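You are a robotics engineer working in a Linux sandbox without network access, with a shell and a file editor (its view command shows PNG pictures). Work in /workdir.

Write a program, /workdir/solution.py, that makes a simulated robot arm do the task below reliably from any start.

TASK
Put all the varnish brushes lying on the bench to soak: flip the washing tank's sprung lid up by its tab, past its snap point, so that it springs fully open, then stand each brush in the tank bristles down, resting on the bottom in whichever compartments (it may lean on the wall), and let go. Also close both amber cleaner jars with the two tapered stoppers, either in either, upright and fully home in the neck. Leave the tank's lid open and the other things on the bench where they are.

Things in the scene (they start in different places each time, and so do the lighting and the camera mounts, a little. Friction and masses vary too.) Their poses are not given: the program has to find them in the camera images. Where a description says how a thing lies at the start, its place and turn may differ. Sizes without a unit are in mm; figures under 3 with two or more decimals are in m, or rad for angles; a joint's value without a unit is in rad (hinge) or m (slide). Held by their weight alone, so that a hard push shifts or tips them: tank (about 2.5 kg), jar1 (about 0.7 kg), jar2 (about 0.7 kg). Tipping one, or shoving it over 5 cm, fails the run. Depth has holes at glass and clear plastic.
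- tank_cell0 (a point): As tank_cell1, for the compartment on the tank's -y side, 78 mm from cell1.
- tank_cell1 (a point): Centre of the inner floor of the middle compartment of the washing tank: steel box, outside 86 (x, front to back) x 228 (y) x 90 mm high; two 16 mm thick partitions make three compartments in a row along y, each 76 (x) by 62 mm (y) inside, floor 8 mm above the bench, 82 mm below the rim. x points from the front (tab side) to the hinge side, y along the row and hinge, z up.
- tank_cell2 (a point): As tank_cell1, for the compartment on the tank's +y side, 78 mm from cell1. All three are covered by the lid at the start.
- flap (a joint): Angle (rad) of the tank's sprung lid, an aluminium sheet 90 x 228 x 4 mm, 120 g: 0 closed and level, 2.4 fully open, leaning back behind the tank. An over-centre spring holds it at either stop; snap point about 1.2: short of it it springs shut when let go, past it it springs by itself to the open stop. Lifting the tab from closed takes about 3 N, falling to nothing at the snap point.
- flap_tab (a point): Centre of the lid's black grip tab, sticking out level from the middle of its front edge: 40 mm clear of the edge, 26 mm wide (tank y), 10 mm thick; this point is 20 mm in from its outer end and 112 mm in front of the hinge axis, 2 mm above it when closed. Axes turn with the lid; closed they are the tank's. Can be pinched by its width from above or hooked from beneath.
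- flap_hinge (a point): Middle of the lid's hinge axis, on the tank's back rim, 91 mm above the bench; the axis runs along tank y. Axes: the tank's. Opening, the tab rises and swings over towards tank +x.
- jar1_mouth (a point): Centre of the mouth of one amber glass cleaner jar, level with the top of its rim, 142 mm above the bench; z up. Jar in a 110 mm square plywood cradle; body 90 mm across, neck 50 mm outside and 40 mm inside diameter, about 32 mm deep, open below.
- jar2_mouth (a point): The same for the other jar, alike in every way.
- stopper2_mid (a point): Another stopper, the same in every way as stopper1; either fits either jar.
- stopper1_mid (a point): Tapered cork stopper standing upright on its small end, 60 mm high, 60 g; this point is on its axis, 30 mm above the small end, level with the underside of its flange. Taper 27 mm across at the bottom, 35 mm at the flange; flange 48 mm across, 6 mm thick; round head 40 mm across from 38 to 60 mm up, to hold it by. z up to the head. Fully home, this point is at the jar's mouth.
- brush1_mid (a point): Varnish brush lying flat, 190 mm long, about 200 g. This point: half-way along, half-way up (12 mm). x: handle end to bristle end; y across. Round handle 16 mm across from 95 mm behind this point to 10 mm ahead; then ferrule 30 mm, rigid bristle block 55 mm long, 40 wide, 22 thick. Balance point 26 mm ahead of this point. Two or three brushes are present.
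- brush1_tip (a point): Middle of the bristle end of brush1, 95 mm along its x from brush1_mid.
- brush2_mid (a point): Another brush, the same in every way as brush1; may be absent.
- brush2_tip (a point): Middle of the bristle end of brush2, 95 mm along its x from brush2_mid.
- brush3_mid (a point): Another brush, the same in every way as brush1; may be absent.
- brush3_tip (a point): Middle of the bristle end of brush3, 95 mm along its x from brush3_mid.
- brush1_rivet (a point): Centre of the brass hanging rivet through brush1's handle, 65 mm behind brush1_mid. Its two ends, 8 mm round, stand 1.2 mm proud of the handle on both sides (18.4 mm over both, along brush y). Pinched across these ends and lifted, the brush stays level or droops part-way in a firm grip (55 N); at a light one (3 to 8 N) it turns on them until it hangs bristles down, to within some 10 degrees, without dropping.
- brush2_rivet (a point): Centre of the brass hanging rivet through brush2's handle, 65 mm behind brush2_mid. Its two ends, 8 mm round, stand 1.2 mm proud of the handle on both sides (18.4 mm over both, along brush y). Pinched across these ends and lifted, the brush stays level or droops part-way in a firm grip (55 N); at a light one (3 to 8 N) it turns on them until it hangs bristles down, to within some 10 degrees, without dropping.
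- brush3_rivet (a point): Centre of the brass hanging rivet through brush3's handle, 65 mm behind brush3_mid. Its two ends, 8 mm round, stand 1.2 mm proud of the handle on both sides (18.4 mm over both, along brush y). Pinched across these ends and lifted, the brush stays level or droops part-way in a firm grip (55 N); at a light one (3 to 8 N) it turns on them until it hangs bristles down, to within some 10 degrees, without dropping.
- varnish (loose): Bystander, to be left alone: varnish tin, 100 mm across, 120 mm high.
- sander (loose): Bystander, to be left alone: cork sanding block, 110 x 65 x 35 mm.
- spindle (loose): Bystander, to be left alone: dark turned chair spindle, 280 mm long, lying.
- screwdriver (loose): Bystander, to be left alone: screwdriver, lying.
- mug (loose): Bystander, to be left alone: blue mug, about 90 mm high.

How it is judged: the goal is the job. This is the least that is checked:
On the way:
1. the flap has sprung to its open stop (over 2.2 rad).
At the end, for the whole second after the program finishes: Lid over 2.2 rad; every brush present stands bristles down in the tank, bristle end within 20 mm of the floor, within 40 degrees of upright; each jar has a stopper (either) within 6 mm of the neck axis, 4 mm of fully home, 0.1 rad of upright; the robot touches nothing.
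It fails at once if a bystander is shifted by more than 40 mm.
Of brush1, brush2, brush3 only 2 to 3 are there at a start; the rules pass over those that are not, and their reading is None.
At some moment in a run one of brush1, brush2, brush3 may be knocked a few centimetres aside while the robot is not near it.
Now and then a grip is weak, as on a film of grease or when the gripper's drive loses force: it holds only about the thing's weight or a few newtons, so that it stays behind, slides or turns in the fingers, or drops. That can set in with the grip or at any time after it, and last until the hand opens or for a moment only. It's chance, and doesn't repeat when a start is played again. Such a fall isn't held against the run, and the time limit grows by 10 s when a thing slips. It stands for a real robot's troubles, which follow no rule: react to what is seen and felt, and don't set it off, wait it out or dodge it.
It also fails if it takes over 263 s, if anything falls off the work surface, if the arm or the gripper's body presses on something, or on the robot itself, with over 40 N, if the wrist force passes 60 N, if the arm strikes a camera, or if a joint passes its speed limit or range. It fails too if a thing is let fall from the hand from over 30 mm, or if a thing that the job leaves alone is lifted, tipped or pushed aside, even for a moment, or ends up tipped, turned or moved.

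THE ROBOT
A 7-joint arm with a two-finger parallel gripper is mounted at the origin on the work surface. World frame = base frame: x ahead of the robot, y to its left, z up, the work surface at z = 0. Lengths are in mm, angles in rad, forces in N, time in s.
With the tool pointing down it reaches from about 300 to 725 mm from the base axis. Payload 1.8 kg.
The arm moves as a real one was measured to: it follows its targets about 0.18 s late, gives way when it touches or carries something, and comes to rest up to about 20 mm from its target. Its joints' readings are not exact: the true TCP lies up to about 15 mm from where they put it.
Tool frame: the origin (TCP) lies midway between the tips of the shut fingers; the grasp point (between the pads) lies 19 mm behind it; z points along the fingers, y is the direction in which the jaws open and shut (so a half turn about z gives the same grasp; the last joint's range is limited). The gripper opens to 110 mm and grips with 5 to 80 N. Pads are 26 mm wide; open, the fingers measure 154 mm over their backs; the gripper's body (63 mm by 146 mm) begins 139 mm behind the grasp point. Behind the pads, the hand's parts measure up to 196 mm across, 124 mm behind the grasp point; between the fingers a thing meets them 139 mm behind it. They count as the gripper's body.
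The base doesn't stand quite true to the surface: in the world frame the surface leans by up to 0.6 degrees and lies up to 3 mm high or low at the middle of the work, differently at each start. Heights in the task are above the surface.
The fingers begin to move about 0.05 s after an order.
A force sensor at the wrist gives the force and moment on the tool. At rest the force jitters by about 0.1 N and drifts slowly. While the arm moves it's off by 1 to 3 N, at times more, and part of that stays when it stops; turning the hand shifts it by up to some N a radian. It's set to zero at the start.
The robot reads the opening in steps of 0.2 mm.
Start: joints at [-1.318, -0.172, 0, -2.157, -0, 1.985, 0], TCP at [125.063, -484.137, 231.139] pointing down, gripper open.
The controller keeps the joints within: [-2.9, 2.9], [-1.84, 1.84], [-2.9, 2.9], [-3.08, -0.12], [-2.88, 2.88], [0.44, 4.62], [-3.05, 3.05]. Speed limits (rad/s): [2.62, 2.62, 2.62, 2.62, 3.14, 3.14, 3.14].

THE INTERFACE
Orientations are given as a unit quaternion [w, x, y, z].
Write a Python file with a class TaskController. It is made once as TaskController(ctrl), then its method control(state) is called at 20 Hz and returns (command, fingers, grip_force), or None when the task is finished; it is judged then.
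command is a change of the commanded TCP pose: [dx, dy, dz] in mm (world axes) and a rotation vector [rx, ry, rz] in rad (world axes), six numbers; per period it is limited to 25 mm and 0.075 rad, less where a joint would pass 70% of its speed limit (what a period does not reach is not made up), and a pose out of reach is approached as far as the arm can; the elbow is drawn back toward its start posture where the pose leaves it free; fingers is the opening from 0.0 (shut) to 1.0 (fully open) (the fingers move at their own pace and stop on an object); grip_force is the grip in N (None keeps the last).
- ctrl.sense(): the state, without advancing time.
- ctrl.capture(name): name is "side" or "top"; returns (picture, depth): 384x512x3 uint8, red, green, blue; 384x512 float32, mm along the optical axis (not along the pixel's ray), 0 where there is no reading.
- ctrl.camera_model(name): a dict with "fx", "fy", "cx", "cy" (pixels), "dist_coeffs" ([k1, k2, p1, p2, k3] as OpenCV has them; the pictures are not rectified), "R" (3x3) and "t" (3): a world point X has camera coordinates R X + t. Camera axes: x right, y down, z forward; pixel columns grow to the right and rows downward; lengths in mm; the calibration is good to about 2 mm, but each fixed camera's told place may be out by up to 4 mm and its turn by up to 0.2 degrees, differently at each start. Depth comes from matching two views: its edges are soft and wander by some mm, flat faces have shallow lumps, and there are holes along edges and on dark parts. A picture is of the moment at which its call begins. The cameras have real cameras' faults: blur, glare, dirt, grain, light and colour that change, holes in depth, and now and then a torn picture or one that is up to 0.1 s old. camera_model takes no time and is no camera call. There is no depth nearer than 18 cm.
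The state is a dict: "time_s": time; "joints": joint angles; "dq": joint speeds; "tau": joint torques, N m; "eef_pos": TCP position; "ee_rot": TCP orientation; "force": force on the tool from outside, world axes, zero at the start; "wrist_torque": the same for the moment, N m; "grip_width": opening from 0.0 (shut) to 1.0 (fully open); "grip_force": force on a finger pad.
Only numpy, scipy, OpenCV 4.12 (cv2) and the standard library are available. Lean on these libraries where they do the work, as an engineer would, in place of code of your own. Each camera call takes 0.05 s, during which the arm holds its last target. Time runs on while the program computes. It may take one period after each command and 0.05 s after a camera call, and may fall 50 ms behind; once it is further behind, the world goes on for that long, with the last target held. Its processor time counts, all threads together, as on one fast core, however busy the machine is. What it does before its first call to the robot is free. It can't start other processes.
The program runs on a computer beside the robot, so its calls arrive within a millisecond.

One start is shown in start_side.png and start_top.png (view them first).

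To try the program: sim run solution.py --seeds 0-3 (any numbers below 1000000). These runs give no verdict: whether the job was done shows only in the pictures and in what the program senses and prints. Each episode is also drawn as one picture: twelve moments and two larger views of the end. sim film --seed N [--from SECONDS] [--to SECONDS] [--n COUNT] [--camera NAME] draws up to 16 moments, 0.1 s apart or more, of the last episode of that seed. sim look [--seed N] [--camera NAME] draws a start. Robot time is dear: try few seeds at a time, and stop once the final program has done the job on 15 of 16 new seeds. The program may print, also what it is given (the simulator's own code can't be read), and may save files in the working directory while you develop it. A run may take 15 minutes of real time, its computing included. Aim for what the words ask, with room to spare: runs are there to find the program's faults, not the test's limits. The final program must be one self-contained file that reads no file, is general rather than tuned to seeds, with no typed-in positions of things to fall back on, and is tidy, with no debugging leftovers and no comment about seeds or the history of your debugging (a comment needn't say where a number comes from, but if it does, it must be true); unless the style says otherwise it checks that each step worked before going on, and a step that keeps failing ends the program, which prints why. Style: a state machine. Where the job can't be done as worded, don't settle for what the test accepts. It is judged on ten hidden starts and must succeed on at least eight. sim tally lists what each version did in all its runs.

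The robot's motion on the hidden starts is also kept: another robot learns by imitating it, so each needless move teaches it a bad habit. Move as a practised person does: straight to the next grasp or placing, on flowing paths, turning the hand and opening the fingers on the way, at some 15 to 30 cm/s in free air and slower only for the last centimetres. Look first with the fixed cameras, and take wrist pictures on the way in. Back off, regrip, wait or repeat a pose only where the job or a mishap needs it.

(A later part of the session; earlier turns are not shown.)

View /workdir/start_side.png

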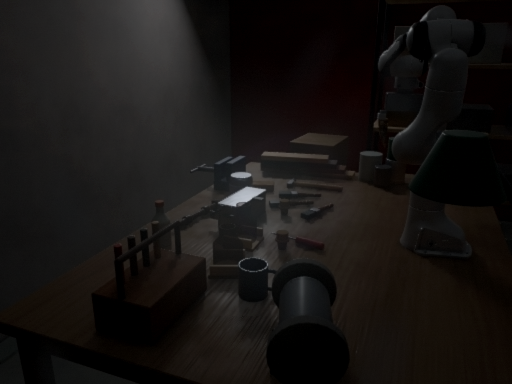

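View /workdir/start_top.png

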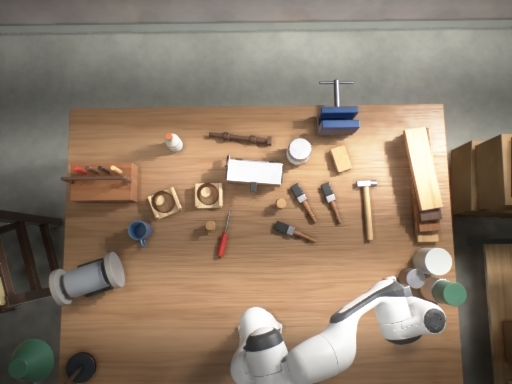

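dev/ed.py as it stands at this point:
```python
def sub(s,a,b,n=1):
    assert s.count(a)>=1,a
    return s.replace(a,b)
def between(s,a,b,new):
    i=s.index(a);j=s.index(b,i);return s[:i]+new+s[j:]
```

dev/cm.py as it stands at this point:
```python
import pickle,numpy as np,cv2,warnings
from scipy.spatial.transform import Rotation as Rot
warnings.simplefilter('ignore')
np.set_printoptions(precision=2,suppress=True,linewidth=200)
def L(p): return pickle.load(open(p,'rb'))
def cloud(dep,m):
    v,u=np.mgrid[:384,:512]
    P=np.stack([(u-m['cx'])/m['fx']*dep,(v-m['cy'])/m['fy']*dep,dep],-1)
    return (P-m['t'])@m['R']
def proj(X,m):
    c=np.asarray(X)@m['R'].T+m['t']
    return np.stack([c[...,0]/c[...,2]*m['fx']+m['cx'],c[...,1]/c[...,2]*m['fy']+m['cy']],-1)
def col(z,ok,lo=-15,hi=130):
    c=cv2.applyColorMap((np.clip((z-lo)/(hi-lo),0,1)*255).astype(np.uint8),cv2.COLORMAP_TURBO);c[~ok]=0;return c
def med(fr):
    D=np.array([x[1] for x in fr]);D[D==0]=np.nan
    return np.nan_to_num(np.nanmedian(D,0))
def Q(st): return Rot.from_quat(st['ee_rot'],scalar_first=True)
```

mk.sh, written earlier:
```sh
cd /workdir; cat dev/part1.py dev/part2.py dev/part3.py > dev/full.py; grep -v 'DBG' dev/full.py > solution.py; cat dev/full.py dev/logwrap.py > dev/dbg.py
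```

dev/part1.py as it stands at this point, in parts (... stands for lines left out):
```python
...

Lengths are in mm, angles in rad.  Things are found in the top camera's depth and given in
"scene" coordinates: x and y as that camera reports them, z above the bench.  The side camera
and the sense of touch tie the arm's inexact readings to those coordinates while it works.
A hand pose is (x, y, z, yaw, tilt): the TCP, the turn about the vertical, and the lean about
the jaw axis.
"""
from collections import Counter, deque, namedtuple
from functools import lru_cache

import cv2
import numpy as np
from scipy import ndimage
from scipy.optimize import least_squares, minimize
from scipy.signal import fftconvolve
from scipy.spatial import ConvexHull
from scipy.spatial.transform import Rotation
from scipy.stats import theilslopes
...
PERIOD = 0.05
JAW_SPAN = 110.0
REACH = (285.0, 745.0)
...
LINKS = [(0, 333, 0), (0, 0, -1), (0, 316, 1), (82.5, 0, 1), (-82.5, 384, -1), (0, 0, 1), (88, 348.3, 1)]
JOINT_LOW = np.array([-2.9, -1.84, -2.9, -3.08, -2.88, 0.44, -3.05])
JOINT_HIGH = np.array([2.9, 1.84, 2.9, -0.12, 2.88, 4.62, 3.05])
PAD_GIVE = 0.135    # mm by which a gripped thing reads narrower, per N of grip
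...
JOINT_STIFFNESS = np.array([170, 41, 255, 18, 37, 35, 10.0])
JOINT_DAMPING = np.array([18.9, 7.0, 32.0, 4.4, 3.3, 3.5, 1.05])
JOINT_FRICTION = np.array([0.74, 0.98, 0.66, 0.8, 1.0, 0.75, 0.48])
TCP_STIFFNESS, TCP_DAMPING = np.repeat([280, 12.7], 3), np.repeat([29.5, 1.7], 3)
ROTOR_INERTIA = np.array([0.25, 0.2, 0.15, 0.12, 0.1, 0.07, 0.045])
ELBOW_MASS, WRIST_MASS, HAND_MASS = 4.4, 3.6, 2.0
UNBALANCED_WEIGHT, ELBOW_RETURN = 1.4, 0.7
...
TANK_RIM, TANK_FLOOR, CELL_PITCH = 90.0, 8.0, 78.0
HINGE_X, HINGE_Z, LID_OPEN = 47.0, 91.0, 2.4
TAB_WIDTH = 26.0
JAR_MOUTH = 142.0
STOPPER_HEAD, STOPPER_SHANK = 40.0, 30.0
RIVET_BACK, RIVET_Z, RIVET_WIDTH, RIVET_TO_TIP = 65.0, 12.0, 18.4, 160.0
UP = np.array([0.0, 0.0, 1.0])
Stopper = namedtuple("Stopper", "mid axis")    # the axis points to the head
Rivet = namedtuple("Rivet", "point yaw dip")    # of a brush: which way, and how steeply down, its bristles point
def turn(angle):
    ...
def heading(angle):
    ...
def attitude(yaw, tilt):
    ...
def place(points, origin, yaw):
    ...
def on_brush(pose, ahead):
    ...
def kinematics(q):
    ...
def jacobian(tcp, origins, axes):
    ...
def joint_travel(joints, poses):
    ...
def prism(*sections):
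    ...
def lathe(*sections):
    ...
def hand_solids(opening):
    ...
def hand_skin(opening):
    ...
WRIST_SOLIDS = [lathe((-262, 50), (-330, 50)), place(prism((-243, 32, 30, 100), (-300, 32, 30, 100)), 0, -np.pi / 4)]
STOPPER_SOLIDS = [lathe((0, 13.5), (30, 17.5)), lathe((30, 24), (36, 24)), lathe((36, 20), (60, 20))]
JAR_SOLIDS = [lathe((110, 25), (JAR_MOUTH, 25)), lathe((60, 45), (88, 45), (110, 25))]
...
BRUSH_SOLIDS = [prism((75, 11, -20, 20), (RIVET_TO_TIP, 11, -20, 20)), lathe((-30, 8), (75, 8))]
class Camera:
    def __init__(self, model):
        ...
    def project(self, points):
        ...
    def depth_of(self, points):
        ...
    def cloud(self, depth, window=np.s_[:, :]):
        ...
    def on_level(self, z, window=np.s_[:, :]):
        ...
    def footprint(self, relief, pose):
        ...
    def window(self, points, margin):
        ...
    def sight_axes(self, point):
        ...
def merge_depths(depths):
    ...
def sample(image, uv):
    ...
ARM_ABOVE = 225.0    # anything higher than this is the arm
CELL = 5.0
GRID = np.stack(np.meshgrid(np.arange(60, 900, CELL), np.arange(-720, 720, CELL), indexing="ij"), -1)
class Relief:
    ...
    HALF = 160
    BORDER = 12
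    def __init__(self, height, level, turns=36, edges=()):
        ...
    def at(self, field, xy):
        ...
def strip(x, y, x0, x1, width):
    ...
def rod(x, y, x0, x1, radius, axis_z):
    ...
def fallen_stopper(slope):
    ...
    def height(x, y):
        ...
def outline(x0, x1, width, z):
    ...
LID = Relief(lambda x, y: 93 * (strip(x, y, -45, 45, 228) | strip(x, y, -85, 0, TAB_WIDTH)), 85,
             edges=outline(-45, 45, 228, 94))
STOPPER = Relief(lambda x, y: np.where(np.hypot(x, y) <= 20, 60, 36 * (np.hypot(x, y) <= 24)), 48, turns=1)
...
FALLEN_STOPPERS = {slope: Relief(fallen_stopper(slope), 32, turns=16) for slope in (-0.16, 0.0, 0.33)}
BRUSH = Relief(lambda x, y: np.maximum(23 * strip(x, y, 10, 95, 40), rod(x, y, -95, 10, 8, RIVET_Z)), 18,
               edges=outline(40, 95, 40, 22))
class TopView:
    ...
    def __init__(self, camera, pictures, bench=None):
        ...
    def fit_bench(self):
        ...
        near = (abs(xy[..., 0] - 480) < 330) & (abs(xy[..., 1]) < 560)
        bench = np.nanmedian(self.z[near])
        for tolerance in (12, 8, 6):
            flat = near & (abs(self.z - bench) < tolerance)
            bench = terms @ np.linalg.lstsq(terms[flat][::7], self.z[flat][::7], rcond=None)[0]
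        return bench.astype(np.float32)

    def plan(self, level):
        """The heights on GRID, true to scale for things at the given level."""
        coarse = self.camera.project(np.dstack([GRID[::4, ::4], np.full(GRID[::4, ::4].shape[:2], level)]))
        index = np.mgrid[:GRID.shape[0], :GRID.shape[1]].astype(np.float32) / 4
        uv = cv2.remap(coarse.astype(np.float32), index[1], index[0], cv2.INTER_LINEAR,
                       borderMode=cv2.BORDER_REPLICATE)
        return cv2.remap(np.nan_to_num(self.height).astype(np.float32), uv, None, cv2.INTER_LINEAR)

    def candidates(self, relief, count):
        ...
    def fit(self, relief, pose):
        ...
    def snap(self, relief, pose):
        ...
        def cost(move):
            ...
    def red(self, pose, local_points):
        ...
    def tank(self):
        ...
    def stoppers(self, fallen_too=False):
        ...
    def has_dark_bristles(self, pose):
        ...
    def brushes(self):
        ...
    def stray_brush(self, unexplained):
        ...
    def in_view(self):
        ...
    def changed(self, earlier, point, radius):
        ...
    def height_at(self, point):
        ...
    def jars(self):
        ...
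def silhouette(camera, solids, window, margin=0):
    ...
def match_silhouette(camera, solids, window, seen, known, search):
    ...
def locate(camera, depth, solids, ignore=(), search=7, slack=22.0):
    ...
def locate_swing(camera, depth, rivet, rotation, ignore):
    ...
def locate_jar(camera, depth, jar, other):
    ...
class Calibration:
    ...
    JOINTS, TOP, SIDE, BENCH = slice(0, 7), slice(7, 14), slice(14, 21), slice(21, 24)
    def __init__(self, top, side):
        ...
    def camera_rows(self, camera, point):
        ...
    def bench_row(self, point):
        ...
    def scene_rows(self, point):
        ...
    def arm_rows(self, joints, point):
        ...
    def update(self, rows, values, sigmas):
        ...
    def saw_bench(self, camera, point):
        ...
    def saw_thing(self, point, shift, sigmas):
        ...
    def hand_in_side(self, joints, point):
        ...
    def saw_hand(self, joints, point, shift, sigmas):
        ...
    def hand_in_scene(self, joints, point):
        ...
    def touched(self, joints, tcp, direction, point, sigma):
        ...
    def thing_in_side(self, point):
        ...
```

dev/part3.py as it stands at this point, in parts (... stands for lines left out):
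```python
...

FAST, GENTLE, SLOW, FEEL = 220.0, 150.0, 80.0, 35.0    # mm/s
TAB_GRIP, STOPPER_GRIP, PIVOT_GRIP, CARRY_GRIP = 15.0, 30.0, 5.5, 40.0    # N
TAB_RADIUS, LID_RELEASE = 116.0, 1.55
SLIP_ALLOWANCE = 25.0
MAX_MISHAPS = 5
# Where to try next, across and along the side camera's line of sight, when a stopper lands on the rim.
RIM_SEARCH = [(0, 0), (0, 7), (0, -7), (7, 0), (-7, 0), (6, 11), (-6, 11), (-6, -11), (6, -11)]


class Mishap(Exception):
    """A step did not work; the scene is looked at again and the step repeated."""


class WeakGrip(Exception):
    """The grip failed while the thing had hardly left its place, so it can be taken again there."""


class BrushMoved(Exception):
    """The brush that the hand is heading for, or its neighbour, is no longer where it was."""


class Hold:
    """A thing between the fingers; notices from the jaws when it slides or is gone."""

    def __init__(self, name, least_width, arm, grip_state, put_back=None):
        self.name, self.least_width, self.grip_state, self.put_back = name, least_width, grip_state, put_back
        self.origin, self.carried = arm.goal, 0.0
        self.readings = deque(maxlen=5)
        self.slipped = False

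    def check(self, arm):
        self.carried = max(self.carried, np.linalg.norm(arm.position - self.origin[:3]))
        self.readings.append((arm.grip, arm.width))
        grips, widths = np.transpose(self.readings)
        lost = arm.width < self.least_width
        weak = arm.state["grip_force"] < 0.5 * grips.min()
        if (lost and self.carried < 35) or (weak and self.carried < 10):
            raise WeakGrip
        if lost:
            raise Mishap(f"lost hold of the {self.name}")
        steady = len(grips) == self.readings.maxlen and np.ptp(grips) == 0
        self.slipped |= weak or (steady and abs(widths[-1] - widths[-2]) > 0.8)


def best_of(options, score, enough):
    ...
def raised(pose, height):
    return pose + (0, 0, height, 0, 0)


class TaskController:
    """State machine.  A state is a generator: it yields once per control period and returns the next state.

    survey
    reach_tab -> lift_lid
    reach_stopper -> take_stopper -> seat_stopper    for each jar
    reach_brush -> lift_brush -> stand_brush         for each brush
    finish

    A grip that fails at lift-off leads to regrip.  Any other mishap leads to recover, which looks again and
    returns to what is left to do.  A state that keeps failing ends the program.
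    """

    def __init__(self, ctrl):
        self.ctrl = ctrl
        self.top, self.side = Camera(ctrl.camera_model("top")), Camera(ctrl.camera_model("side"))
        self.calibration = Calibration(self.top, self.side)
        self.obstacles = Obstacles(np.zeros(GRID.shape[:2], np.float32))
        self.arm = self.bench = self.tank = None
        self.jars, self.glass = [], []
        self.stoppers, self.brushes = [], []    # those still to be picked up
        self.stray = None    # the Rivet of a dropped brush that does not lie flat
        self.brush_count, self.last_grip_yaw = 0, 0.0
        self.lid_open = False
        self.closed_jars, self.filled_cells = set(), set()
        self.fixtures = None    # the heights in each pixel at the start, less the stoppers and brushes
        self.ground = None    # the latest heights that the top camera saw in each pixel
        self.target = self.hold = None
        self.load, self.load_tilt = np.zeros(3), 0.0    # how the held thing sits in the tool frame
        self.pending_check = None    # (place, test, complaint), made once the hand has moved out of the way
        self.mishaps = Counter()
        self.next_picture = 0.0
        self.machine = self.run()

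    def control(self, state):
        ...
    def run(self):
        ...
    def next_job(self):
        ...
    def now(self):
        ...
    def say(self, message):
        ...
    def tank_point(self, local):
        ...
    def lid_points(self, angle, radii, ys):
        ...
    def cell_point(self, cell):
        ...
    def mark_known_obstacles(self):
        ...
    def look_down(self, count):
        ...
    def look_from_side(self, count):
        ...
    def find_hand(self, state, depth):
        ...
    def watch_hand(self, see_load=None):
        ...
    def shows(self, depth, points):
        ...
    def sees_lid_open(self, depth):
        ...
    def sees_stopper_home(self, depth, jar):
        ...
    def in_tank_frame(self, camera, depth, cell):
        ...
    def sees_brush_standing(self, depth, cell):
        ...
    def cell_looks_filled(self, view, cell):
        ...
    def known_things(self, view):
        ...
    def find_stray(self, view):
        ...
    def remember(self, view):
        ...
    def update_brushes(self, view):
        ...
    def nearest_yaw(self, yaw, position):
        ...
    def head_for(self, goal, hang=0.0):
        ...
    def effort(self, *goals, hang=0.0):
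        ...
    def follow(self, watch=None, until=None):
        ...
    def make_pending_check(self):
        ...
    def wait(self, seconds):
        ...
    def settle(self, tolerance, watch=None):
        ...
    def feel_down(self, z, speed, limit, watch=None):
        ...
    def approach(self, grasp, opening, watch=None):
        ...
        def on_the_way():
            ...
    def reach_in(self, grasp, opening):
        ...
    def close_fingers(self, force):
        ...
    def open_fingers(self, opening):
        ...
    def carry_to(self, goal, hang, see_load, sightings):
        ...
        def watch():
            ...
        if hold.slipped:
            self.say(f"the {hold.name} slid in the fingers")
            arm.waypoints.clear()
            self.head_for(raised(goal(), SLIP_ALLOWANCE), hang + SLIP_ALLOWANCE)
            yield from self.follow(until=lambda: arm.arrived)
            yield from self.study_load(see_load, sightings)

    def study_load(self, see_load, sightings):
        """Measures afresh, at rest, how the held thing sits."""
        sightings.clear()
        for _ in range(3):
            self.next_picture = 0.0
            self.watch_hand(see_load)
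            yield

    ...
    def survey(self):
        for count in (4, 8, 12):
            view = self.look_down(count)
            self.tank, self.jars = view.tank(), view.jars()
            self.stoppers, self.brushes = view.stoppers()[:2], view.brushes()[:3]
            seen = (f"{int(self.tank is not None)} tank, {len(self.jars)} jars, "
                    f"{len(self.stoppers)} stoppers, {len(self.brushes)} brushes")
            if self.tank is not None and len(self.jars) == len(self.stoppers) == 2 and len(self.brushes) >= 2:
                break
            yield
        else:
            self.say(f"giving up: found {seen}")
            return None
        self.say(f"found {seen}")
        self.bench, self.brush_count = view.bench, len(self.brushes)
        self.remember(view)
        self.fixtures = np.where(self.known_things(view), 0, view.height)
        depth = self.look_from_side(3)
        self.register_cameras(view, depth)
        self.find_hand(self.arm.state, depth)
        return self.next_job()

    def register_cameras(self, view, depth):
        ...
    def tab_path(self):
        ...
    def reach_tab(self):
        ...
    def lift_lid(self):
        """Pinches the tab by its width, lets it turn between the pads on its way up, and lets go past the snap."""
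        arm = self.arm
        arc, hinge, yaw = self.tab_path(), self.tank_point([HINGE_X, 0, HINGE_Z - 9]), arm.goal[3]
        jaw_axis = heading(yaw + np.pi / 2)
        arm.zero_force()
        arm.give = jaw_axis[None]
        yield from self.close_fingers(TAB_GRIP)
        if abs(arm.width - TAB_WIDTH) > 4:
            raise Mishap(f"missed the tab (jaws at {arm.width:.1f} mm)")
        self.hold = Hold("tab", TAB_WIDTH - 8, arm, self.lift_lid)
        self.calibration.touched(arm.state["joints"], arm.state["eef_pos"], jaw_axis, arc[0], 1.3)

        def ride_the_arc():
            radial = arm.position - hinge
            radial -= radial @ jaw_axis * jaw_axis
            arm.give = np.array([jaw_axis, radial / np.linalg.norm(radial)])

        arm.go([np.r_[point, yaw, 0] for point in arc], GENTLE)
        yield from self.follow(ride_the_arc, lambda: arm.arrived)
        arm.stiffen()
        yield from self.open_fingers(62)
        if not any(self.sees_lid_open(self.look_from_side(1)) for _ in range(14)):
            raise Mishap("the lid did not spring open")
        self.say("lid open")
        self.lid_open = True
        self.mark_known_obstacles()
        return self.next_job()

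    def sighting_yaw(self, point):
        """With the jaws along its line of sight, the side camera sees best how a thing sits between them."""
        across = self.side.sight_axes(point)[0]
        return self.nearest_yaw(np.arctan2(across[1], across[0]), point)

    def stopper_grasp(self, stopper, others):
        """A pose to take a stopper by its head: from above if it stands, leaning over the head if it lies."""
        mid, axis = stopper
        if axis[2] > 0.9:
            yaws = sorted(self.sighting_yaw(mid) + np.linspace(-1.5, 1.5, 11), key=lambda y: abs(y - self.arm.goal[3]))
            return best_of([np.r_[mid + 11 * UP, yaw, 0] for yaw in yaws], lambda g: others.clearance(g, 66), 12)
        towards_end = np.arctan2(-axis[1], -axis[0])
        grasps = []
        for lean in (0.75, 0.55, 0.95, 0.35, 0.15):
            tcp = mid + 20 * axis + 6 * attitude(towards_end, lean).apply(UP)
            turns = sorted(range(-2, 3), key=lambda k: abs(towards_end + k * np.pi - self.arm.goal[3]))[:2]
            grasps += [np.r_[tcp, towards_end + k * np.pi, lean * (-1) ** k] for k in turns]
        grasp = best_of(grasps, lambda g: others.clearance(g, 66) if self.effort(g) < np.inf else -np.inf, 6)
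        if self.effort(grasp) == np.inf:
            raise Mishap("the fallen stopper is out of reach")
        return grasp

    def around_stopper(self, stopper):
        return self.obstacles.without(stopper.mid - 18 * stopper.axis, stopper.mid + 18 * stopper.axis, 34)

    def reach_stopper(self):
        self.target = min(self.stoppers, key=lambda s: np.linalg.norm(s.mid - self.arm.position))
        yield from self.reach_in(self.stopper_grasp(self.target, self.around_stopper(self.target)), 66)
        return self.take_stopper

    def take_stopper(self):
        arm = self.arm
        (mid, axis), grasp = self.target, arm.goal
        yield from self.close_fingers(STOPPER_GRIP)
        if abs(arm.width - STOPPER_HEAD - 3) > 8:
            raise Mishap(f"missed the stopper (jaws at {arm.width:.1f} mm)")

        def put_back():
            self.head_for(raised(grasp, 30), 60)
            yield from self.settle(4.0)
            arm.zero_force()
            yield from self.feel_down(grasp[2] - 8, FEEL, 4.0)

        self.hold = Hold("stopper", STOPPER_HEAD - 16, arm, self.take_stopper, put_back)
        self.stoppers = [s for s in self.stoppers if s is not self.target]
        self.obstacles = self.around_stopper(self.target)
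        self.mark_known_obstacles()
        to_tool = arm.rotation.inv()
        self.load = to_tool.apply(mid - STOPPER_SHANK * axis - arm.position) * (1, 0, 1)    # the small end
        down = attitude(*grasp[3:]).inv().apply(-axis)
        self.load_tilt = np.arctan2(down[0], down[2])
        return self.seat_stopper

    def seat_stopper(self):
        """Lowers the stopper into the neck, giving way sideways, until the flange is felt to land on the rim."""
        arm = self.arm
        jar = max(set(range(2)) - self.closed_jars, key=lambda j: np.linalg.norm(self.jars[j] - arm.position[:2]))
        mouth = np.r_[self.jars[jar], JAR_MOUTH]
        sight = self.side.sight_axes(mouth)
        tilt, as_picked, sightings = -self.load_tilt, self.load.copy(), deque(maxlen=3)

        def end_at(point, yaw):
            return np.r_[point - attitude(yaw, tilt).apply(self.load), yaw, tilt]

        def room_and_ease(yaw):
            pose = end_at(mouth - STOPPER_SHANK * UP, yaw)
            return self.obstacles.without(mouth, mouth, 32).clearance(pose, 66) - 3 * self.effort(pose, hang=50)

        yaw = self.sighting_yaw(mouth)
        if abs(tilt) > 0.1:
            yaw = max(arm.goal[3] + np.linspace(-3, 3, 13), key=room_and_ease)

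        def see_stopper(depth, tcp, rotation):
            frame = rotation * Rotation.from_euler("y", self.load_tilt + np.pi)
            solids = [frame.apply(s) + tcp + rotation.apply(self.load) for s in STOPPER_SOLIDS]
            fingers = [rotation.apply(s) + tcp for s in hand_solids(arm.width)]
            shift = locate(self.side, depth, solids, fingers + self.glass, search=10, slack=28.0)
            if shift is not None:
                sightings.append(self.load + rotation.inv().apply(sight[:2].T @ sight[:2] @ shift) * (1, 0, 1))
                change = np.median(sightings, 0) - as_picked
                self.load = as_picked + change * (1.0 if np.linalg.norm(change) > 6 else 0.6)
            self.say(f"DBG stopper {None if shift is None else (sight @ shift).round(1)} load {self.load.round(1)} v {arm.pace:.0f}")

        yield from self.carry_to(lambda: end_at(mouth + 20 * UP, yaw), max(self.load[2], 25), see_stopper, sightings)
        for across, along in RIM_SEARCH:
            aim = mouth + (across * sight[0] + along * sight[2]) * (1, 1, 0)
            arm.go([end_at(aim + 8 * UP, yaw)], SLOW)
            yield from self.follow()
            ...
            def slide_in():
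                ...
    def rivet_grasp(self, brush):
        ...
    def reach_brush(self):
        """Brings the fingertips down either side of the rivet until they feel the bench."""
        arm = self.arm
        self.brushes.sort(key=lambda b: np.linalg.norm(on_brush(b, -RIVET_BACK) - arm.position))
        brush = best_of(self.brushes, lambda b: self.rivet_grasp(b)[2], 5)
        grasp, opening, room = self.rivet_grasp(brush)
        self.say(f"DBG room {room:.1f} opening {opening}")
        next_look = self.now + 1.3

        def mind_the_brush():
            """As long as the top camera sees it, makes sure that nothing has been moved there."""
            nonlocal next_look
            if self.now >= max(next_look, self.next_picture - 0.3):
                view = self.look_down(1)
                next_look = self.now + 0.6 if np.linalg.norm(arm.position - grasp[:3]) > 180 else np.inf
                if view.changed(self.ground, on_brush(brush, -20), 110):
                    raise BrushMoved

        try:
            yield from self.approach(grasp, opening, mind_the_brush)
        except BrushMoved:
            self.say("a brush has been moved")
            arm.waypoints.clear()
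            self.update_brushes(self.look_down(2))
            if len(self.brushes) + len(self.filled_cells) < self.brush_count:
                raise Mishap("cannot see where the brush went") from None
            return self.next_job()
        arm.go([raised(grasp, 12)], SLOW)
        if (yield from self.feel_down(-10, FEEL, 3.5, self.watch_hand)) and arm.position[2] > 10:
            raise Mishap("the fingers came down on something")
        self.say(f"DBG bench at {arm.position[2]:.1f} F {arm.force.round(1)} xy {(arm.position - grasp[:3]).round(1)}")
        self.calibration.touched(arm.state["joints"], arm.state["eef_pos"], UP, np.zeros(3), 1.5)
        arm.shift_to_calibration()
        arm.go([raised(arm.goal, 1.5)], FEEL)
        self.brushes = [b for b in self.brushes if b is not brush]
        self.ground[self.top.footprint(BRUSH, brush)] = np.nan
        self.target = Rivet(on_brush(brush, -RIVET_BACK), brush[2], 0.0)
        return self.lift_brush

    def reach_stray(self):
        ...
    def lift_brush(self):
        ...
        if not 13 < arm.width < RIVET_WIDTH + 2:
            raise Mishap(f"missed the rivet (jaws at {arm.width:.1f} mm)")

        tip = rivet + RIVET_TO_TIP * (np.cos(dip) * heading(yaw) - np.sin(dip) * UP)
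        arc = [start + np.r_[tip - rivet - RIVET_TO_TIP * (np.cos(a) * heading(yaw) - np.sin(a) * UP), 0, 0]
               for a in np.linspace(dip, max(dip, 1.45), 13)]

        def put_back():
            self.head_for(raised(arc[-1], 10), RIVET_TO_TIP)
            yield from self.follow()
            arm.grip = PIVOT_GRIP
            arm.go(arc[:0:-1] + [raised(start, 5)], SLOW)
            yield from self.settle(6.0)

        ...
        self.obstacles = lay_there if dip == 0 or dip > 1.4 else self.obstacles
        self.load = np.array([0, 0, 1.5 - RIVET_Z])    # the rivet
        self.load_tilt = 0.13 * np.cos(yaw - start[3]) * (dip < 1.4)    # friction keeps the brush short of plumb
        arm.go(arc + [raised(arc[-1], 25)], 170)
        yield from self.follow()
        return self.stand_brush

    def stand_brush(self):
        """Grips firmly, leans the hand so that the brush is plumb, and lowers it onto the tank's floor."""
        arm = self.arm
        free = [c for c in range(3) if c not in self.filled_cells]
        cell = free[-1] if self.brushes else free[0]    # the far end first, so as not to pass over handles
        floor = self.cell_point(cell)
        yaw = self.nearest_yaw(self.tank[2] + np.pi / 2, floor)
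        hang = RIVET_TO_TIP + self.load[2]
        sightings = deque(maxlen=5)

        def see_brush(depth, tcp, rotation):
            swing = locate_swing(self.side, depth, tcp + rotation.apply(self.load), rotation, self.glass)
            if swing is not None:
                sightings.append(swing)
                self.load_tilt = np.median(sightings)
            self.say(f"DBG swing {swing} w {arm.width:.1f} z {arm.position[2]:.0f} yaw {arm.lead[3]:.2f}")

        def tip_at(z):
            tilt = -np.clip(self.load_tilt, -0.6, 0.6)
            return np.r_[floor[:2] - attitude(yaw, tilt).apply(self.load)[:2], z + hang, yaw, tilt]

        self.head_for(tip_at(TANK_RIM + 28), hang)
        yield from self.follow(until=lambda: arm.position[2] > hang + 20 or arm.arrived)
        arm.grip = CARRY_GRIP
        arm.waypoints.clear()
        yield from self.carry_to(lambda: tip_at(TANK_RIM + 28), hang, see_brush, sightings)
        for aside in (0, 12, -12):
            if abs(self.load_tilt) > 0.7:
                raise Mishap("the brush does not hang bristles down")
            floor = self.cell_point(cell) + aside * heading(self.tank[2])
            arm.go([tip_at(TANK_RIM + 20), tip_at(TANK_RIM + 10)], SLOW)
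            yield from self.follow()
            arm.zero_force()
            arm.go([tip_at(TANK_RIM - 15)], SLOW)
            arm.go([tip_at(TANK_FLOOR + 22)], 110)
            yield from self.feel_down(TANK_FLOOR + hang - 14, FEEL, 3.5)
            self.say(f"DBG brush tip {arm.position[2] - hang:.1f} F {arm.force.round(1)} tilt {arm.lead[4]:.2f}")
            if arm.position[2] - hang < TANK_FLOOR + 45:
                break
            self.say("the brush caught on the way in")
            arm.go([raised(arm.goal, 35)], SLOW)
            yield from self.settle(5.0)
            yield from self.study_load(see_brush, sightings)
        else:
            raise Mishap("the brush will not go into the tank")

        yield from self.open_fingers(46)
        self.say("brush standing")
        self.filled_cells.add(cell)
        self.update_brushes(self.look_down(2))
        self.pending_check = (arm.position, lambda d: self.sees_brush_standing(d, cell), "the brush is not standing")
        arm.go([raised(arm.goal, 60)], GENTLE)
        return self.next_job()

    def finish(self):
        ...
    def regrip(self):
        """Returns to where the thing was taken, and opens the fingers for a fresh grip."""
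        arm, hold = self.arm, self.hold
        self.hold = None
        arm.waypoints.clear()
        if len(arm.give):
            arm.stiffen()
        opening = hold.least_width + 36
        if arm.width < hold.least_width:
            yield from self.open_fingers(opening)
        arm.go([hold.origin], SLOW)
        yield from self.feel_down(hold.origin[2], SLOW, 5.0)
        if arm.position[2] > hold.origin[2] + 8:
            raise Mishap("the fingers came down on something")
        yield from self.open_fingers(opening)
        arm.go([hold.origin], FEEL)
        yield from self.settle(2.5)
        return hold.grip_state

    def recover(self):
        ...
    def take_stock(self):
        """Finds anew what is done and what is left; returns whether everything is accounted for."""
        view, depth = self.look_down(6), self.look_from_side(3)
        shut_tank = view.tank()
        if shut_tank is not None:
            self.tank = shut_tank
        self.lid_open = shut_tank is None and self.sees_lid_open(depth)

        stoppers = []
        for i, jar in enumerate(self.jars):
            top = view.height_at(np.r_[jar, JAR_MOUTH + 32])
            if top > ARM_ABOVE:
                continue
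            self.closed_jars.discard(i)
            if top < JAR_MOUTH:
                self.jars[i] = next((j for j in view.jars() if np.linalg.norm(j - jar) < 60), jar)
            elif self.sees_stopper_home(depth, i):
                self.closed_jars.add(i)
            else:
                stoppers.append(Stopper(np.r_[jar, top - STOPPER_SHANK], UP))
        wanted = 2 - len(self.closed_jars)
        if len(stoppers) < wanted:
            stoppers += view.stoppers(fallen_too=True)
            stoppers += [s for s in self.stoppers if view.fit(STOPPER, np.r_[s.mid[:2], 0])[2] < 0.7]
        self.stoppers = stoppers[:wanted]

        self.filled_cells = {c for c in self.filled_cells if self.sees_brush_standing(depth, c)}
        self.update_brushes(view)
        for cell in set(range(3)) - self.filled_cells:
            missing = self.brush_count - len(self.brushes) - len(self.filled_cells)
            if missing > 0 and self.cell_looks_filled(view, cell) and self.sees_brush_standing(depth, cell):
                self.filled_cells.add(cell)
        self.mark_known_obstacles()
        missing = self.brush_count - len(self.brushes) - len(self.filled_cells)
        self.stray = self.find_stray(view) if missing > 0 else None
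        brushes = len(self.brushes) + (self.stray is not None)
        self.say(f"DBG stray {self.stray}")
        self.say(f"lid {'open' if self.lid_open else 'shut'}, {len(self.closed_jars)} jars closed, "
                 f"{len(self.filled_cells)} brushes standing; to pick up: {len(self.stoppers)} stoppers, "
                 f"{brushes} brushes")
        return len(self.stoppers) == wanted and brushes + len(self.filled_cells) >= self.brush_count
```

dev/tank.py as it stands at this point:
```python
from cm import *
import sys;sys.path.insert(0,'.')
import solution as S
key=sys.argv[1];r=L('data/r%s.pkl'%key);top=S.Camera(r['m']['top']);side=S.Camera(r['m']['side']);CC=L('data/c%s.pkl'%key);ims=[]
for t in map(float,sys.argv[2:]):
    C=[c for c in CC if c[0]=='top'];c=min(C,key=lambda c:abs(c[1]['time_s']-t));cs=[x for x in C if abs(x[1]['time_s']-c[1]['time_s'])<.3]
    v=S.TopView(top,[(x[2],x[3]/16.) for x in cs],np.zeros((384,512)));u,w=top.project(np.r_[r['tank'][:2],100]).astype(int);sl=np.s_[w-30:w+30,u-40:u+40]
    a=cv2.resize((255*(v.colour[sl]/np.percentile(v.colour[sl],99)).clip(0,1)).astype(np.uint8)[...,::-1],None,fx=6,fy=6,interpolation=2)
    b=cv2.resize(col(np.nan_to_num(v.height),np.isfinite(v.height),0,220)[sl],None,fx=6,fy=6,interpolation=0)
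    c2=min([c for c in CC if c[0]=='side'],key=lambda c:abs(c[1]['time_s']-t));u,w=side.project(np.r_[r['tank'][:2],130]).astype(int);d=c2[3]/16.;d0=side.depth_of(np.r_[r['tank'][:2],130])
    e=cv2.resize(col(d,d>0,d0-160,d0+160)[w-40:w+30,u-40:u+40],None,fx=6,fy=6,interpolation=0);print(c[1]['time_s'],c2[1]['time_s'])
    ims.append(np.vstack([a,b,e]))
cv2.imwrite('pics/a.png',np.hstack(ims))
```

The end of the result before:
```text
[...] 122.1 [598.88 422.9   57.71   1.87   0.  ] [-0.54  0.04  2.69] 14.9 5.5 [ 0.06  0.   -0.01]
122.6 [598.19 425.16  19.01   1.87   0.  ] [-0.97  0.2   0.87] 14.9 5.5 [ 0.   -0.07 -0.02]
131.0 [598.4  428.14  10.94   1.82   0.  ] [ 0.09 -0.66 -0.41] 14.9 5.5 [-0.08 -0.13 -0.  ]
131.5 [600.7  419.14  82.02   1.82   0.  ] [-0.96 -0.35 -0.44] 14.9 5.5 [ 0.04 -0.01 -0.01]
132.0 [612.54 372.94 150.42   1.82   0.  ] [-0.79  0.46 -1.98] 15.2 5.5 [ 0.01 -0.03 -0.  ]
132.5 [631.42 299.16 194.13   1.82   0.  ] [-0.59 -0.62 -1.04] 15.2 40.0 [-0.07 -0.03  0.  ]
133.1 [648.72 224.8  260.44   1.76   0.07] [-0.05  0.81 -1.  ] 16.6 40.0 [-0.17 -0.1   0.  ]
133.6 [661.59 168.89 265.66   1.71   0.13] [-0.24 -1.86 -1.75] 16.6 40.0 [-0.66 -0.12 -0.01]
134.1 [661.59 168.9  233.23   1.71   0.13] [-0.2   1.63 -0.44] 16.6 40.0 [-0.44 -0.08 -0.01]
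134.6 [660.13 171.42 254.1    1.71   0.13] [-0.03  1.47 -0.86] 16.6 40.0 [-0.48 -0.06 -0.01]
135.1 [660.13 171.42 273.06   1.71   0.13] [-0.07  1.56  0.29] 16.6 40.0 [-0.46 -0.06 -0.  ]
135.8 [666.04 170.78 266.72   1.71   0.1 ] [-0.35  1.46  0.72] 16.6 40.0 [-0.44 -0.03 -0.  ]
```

```bash
cd /workdir && cat > dev/e1.py <<'E'
import sys;sys.path.insert(0,'dev')
from ed import *
p=open('dev/part1.py').read()
p=sub(p,'from collections import Counter, deque, namedtuple\n','from collections import Counter, deque, namedtuple\nfrom copy import copy\n')
p=sub(p,'''    def plan(self, level):''','''    def without(self, fixtures):
        """A copy that is blank wherever it shows things that stood there in an earlier map of heights."""
        view = copy(self)
        view.height = np.where((fixtures > 6) & (self.height < fixtures + 8), np.nan, self.height)
        return view

    def plan(self, level):''')
open('dev/part1.py','w').write(p)
p=open('dev/part3.py').read()
p=sub(p,'''            stoppers += view.stoppers(fallen_too=True)
            stoppers += [s for s in self.stoppers if view.fit(STOPPER, np.r_[s.mid[:2], 0])[2] < 0.7]
''','''            stoppers += view.without(self.fixtures).stoppers(fallen_too=True)
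            stoppers += [s for s in self.stoppers if view.height_at(s.mid) > ARM_ABOVE
                         and all(np.linalg.norm(s.mid - found.mid) > 38 for found in stoppers)]
''')
open('dev/part3.py','w').write(p)
E
python dev/e1.py; sh dev/mk.sh; cat > dev/t_fallen.py <<'E'
import sys;sys.path[:0]=['dev','.']
from cm import *
import full as S
for key,ts in (('203_5973',(24.4,37.6,39.4,43.7)),('79_5975',(23.5,26.2,30.4,49.6)),('349_6060',(24,)),('21_6047',()),('246_5893',())):
    r=L('data/r%s.pkl'%key);C=[c for c in L('data/c%s.pkl'%key) if c[0]=='top']
    class Ctl:
        def camera_model(s,n):return r['m'][n]
    T=S.TaskController(Ctl())
    v0=S.TopView(T.top,[(c[2],c[3]/16.) for c in C[:4]]);T.bench=v0.bench;T.tank,T.jars,T.stoppers,T.brushes=v0.tank(),v0.jars(),v0.stoppers()[:2],v0.brushes()[:3]
    T.remember(v0);T.fixtures=np.where(T.known_things(v0),0,v0.height);T.lid_open=True
    for t in ts:
        cs=[x for x in C if abs(x[1]['time_s']-t)<.3]
        v=S.TopView(T.top,[(x[2],x[3]/16.) for x in cs],T.bench);T.remember(v);T.arm=S.Arm(cs[0][1],T.calibration);arm=T.arm
        for s in v.without(T.fixtures).stoppers(True):
            o=T.around_stopper(s)
            try:g=T.stopper_grasp(s,o)
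            except Exception as e: print(e);continue
            print(key,t,s.mid,s.axis,'grasp',g,'clear %.1f'%o.clearance(g,66),[round(o.clearance(g,w),1) for w in (56,50)])
E
python dev/t_fallen.py
```

```text
203_5973 24.4 [431.04  28.06  30.  ] [0. 0. 1.] grasp [431.04  28.06  41.    -0.3    0.  ] clear 25.0 [25.0, 25.0]
203_5973 24.4 [538.83 287.36  24.  ] [-1.   -0.03  0.  ] grasp [520.89 286.89  18.36   0.03   0.35] clear -6.8 [np.float32(-4.7), np.float32(-4.3)]
203_5973 37.6 [538.46 287.8   24.  ] [-1.    0.03  0.  ] grasp [520.52 288.31  18.36  -0.03   0.35] clear -7.7 [np.float32(-8.0), np.float32(-8.3)]
203_5973 39.4 [538.43 287.22  24.  ] [-1.    0.03  0.  ] grasp [520.49 287.79  18.36  -0.03   0.35] clear -7.9 [np.float32(-8.1), np.float32(-8.6)]
203_5973 43.7 [538.57 287.72  24.  ] [-1.   -0.03  0.  ] grasp [520.64 287.11  18.36   0.03   0.35] clear -6.8 [np.float32(-4.6), np.float32(-4.1)]
79_5975 23.5 [487.17 271.82  23.01] [-0.39  0.86  0.32] grasp [479.69 288.22  23.56  -1.14   0.15] clear -31.1 [np.float32(-31.8), np.float32(-31.0)]
79_5975 26.2 [487.13 270.88  23.01] [-0.38  0.87  0.32] grasp [479.85 287.37  23.56  -1.16   0.15] clear -31.0 [np.float32(-31.7), np.float32(-31.0)]
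79_5975 26.2 [435.84 -80.62  30.  ] [0. 0. 1.] grasp [435.84 -80.62  41.    -0.93   0.  ] clear 25.0 [25.0, 25.0]
79_5975 30.4 [487.17 271.5   23.01] [-0.38  0.86  0.32] grasp [479.84 287.97  23.56   1.99  -0.15] clear -31.4 [np.float32(-32.0), np.float32(-31.4)]
79_5975 30.4 [435.42 -79.96  30.  ] [0. 0. 1.] grasp [435.42 -79.96  41.     0.87   0.  ] clear 25.0 [25.0, 25.0]
79_5975 49.6 [486.82 270.97  23.01] [-0.38  0.87  0.32] grasp [479.58 287.47  23.56  -1.16   0.15] clear -31.3 [np.float32(-32.0), np.float32(-31.2)]
349_6060 24 [530.85  14.3   30.  ] [0. 0. 1.] grasp [530.85  14.3   41.     0.05   0.  ] clear 25.0 [25.0, 25.0]
```

```bash
cd /workdir && cat > dev/e2.py <<'E'
import sys;sys.path.insert(0,'dev')
from ed import *
p=open('dev/part3.py').read()
p=sub(p,'''(-6, -11), (6, -11)]
''','''(-6, -11), (6, -11)]
# Places for a brush in a compartment, in the tank's axes.
CELL_SPOTS = [(0, 0, 0), (0, 13, 0), (0, -13, 0), (13, 0, 0), (-13, 0, 0)]
''')
p=sub(p,'''    def __init__(self, name, least_width, arm, grip_state, put_back=None):
        self.name, self.least_width, self.grip_state, self.put_back = name, least_width, grip_state, put_back
''','''    def __init__(self, name, least_width, arm, grip_state, put_back=None, falls_back_within=35):
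        self.name, self.least_width, self.grip_state, self.put_back = name, least_width, grip_state, put_back
        self.falls_back_within = falls_back_within
''')
p=sub(p,'(lost and self.carried < 35)','(lost and self.carried < self.falls_back_within)')
p=sub(p,'Hold("tab", TAB_WIDTH - 8, arm, self.lift_lid)','Hold("tab", TAB_WIDTH - 8, arm, self.lift_lid, falls_back_within=110)')
p=sub(p,'"""The grip failed while the thing had hardly left its place, so it can be taken again there."""','"""The grip failed so early that the thing is still in its place, and can be taken again there."""')
p=sub(p,'''            yield from self.open_fingers(opening)
        arm.go([hold.origin], SLOW)
''','''            yield from self.open_fingers(opening)
        if hold.carried > 35:
            arm.go([raised(hold.origin, 25)], GENTLE)
        arm.go([hold.origin], SLOW)
''')
p=sub(p,'''    A grip that fails at lift-off leads to regrip.  Any other mishap leads to recover, which looks again and
    returns to what is left to do.  A state that keeps failing ends the program.''','''    A grip that fails at lift-off leads to regrip.  Any other mishap leads to recover, which looks again and
    returns to what is left to do; a dropped thing may then need free_stopper or reach_stray.  A state that
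    keeps failing ends the program.''')
p=sub(p,'''        self.brush_count, self.last_grip_yaw = 0, 0.0
''','''        self.clear_spot = None    # where a stopper stood
        self.brush_count, self.last_grip_yaw = 0, 0.0
''')
p=between(p,'    def stopper_grasp(','    def take_stopper','''    def around_stopper(self, stopper):
        return self.obstacles.without(stopper.mid - 18 * stopper.axis, stopper.mid + 18 * stopper.axis, 34)

    def head_grasp(self, stopper):
        """A pose to take a stopper by its head: from above if it stands, else leaning over it, given the room."""
        (mid, axis), others = stopper, self.around_stopper(stopper)
        if axis[2] > 0.9:
            yaws = sorted(self.sighting_yaw(mid) + np.linspace(-1.5, 1.5, 11), key=lambda y: abs(y - self.arm.goal[3]))
            return best_of([np.r_[mid + 11 * UP, yaw, 0] for yaw in yaws], lambda g: others.clearance(g, 66), 12)
        towards_end = np.arctan2(-axis[1], -axis[0])
        for lean in (0.75, 0.55, 0.95, 0.35):
            tcp = mid + 20 * axis + 6 * attitude(towards_end, lean).apply(UP)
            for k in sorted(range(-2, 3), key=lambda k: abs(towards_end + k * np.pi - self.arm.goal[3]))[:2]:
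                grasp = np.r_[tcp, towards_end + k * np.pi, lean * (-1) ** k]
                if others.clearance(grasp, 66) > 3 and self.effort(grasp) < np.inf:
                    return grasp
        return None

    def any_grasp(self, stopper):
        """The roomiest pose and opening to take a lying stopper across its taper or end to end."""
        (mid, axis), others = stopper, self.around_stopper(stopper)
        along = np.arctan2(axis[1], axis[0])
        options = [(np.r_[(mid - back * axis)[:2], 12, self.nearest_yaw(yaw, mid), lean], opening)
                   for lean in (0, 0.25, -0.25, 0.5, -0.5)
                   for back, yaw, opening in ((18, along, 54), (0, along + np.pi / 2, 80))]
        return best_of(options, lambda o: others.clearance(*o), 6)

    def reach_stopper(self):
        self.target = min(self.stoppers, key=lambda s: np.linalg.norm(s.mid - self.arm.position))
        grasp = self.head_grasp(self.target)
        if grasp is None:
            yield from self.reach_in(*self.any_grasp(self.target))
            return self.free_stopper
        yield from self.reach_in(grasp, 66)
        return self.take_stopper

    def free_stopper(self):
        """Moves a fallen stopper whose head cannot be got at to a clear spot, turned so that it can."""
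        arm = self.arm
        (mid, axis), grasp = self.target, arm.goal
        self.obstacles = self.around_stopper(self.target)
        self.mark_known_obstacles()
        yield from self.close_fingers(STOPPER_GRIP)
        if arm.width < 22:
            raise Mishap(f"missed the stopper (jaws at {arm.width:.1f} mm)")
        self.hold = Hold("stopper", arm.width - 16, arm, self.free_stopper)
        spot = np.r_[self.clear_spot[:2], mid[2]]

        def laying_pose(spin):
            return np.r_[place(grasp[:3] - mid, spot, spin), grasp[3] + spin, grasp[4]]

        def suits(spin):
            return (self.effort(laying_pose(spin)) < np.inf
                    and self.head_grasp(Stopper(spot, place(axis, 0, spin))) is not None)

        pose = laying_pose(best_of([0, 0.8, -0.8, 1.6, -1.6, 2.4, -2.4], suits, True))
        yield from self.set_down(pose)
        self.stoppers = [s for s in self.stoppers if s is not self.target]
        raise Mishap("the stopper had to be laid down elsewhere")

''')
p=between(p,'''        def put_back():
            self.head_for(raised(grasp, 30), 60)''','''        self.stoppers = [s for''','''        if axis[2] > 0.9 and mid[2] < 2 * STOPPER_SHANK:
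            self.clear_spot = mid
        self.hold = Hold("stopper", STOPPER_HEAD - 16, arm, self.take_stopper, lambda: self.set_down(grasp))
''')
p=sub(p,'''    def study_load(''','''    def set_down(self, pose):
        """Lowers the held stopper until it is felt to rest on the bench."""
        self.head_for(raised(pose, 30), 60)
        yield from self.follow()
        self.arm.zero_force()
        self.arm.go([raised(pose, 18)], SLOW)
        yield from self.feel_down(pose[2] - 8, FEEL, 4.0)

    def study_load(''')
p=sub(p,'''        self.bench, self.brush_count = view.bench, len(self.brushes)
''','''        self.bench, self.brush_count, self.clear_spot = view.bench, len(self.brushes), self.stoppers[0].mid
''')
p=sub(p,'''    def stand_brush(self):''','''    def choose_cell(self):
        """A free compartment and the places to try in it, as far as possible clear of leaning handles."""
        free = [c for c in range(3) if c not in self.filled_cells]
        if self.brushes:
            free.reverse()    # the far end first, so as not to pass over handles
        spots = {c: place(CELL_SPOTS, self.cell_point(c), self.tank[2]) for c in free}
        blocked = {c: self.obstacles.highest(spots[c], 18) > TANK_RIM + 25 for c in free}
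        cell = min(free, key=lambda c: (blocked[c][0], blocked[c].all()))
        self.say(f"DBG blocked {blocked}")
        return cell, spots[cell][np.argsort(blocked[cell], kind="stable")]

    def stand_brush(self):''')
p=sub(p,'''        free = [c for c in range(3) if c not in self.filled_cells]
        cell = free[-1] if self.brushes else free[0]    # the far end first, so as not to pass over handles
        floor = self.cell_point(cell)
''','''        cell, spots = self.choose_cell()
        floor = spots[0]
''')
p=sub(p,'for aside in (0, 12, -12):','for floor in spots:')
p=sub(p,'''            floor = self.cell_point(cell) + aside * heading(self.tank[2])
''','')
p=sub(p,'TANK_FLOOR + 45','TANK_FLOOR + 38')
p=sub(p,'''        grasp, opening, room = self.rivet_grasp(brush)
        self.say(f"DBG room {room:.1f} opening {opening}")
''','''        grasp, opening, _ = self.rivet_grasp(brush)
        self.say(f"DBG room {_:.1f} opening {opening}")
''')
open('dev/part3.py','w').write(p)
t=open('dev/t_fallen.py').read()
t=between(t,'            o=T.around','XXX' if 0 else "[round(o",'''            o=T.around_stopper(s);g=T.head_grasp(s);w=66
            if g is None:g,w=T.any_grasp(s)
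            print(key,t,s.mid,s.axis,'grasp',g,w,'clear %.1f'%o.clearance(g,w),''')
open('dev/t_fallen.py','w').write(t)
E
python dev/e2.py; sh dev/mk.sh; python dev/t_fallen.py
```

```text
203_5973 24.4 [431.04  28.06  30.  ] [0. 0. 1.] grasp [431.04  28.06  41.    -0.3    0.  ] 66 clear 25.0 [25.0, 25.0]
203_5973 24.4 [538.83 287.36  24.  ] [-1.   -0.03  0.  ] grasp [538.83 287.36  12.    -1.54   0.25] 80 clear 5.8 [np.float32(1.9), np.float32(2.1)]
203_5973 37.6 [538.46 287.8   24.  ] [-1.    0.03  0.  ] grasp [538.46 287.8   12.    -1.6    0.  ] 80 clear 0.1 [np.float32(9.5), np.float32(11.8)]
203_5973 39.4 [538.43 287.22  24.  ] [-1.    0.03  0.  ] grasp [538.43 287.22  12.    -1.6    0.  ] 80 clear -0.4 [np.float32(9.2), np.float32(11.6)]
203_5973 43.7 [538.57 287.72  24.  ] [-1.   -0.03  0.  ] grasp [538.57 287.72  12.     1.6    0.  ] 80 clear -4.8 [np.float32(8.1), np.float32(10.9)]
79_5975 23.5 [487.17 271.82  23.01] [-0.39  0.86  0.32] grasp [494.23 256.33  12.    -1.14  -0.5 ] 54 clear 1.2 [np.float32(1.2), np.float32(4.1)]
79_5975 26.2 [487.13 270.88  23.01] [-0.38  0.87  0.32] grasp [494.   255.3   12.    -1.16  -0.5 ] 54 clear 4.1 [np.float32(4.1), np.float32(6.1)]
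79_5975 26.2 [435.84 -80.62  30.  ] [0. 0. 1.] grasp [435.84 -80.62  41.    -0.93   0.  ] 66 clear 25.0 [25.0, 25.0]
79_5975 30.4 [487.17 271.5   23.01] [-0.38  0.86  0.32] grasp [494.09 255.94  12.     1.99   0.5 ] 54 clear 3.3 [np.float32(3.3), np.float32(5.1)]
79_5975 30.4 [435.42 -79.96  30.  ] [0. 0. 1.] grasp [435.42 -79.96  41.     0.87   0.  ] 66 clear 25.0 [25.0, 25.0]
79_5975 49.6 [486.82 270.97  23.01] [-0.38  0.87  0.32] grasp [493.66 255.37  12.    -1.16  -0.5 ] 54 clear 4.1 [np.float32(4.1), np.float32(5.5)]
349_6060 24 [530.85  14.3   30.  ] [0. 0. 1.] grasp [530.85  14.3   41.     0.05   0.  ] 66 clear 25.0 [25.0, 25.0]
```

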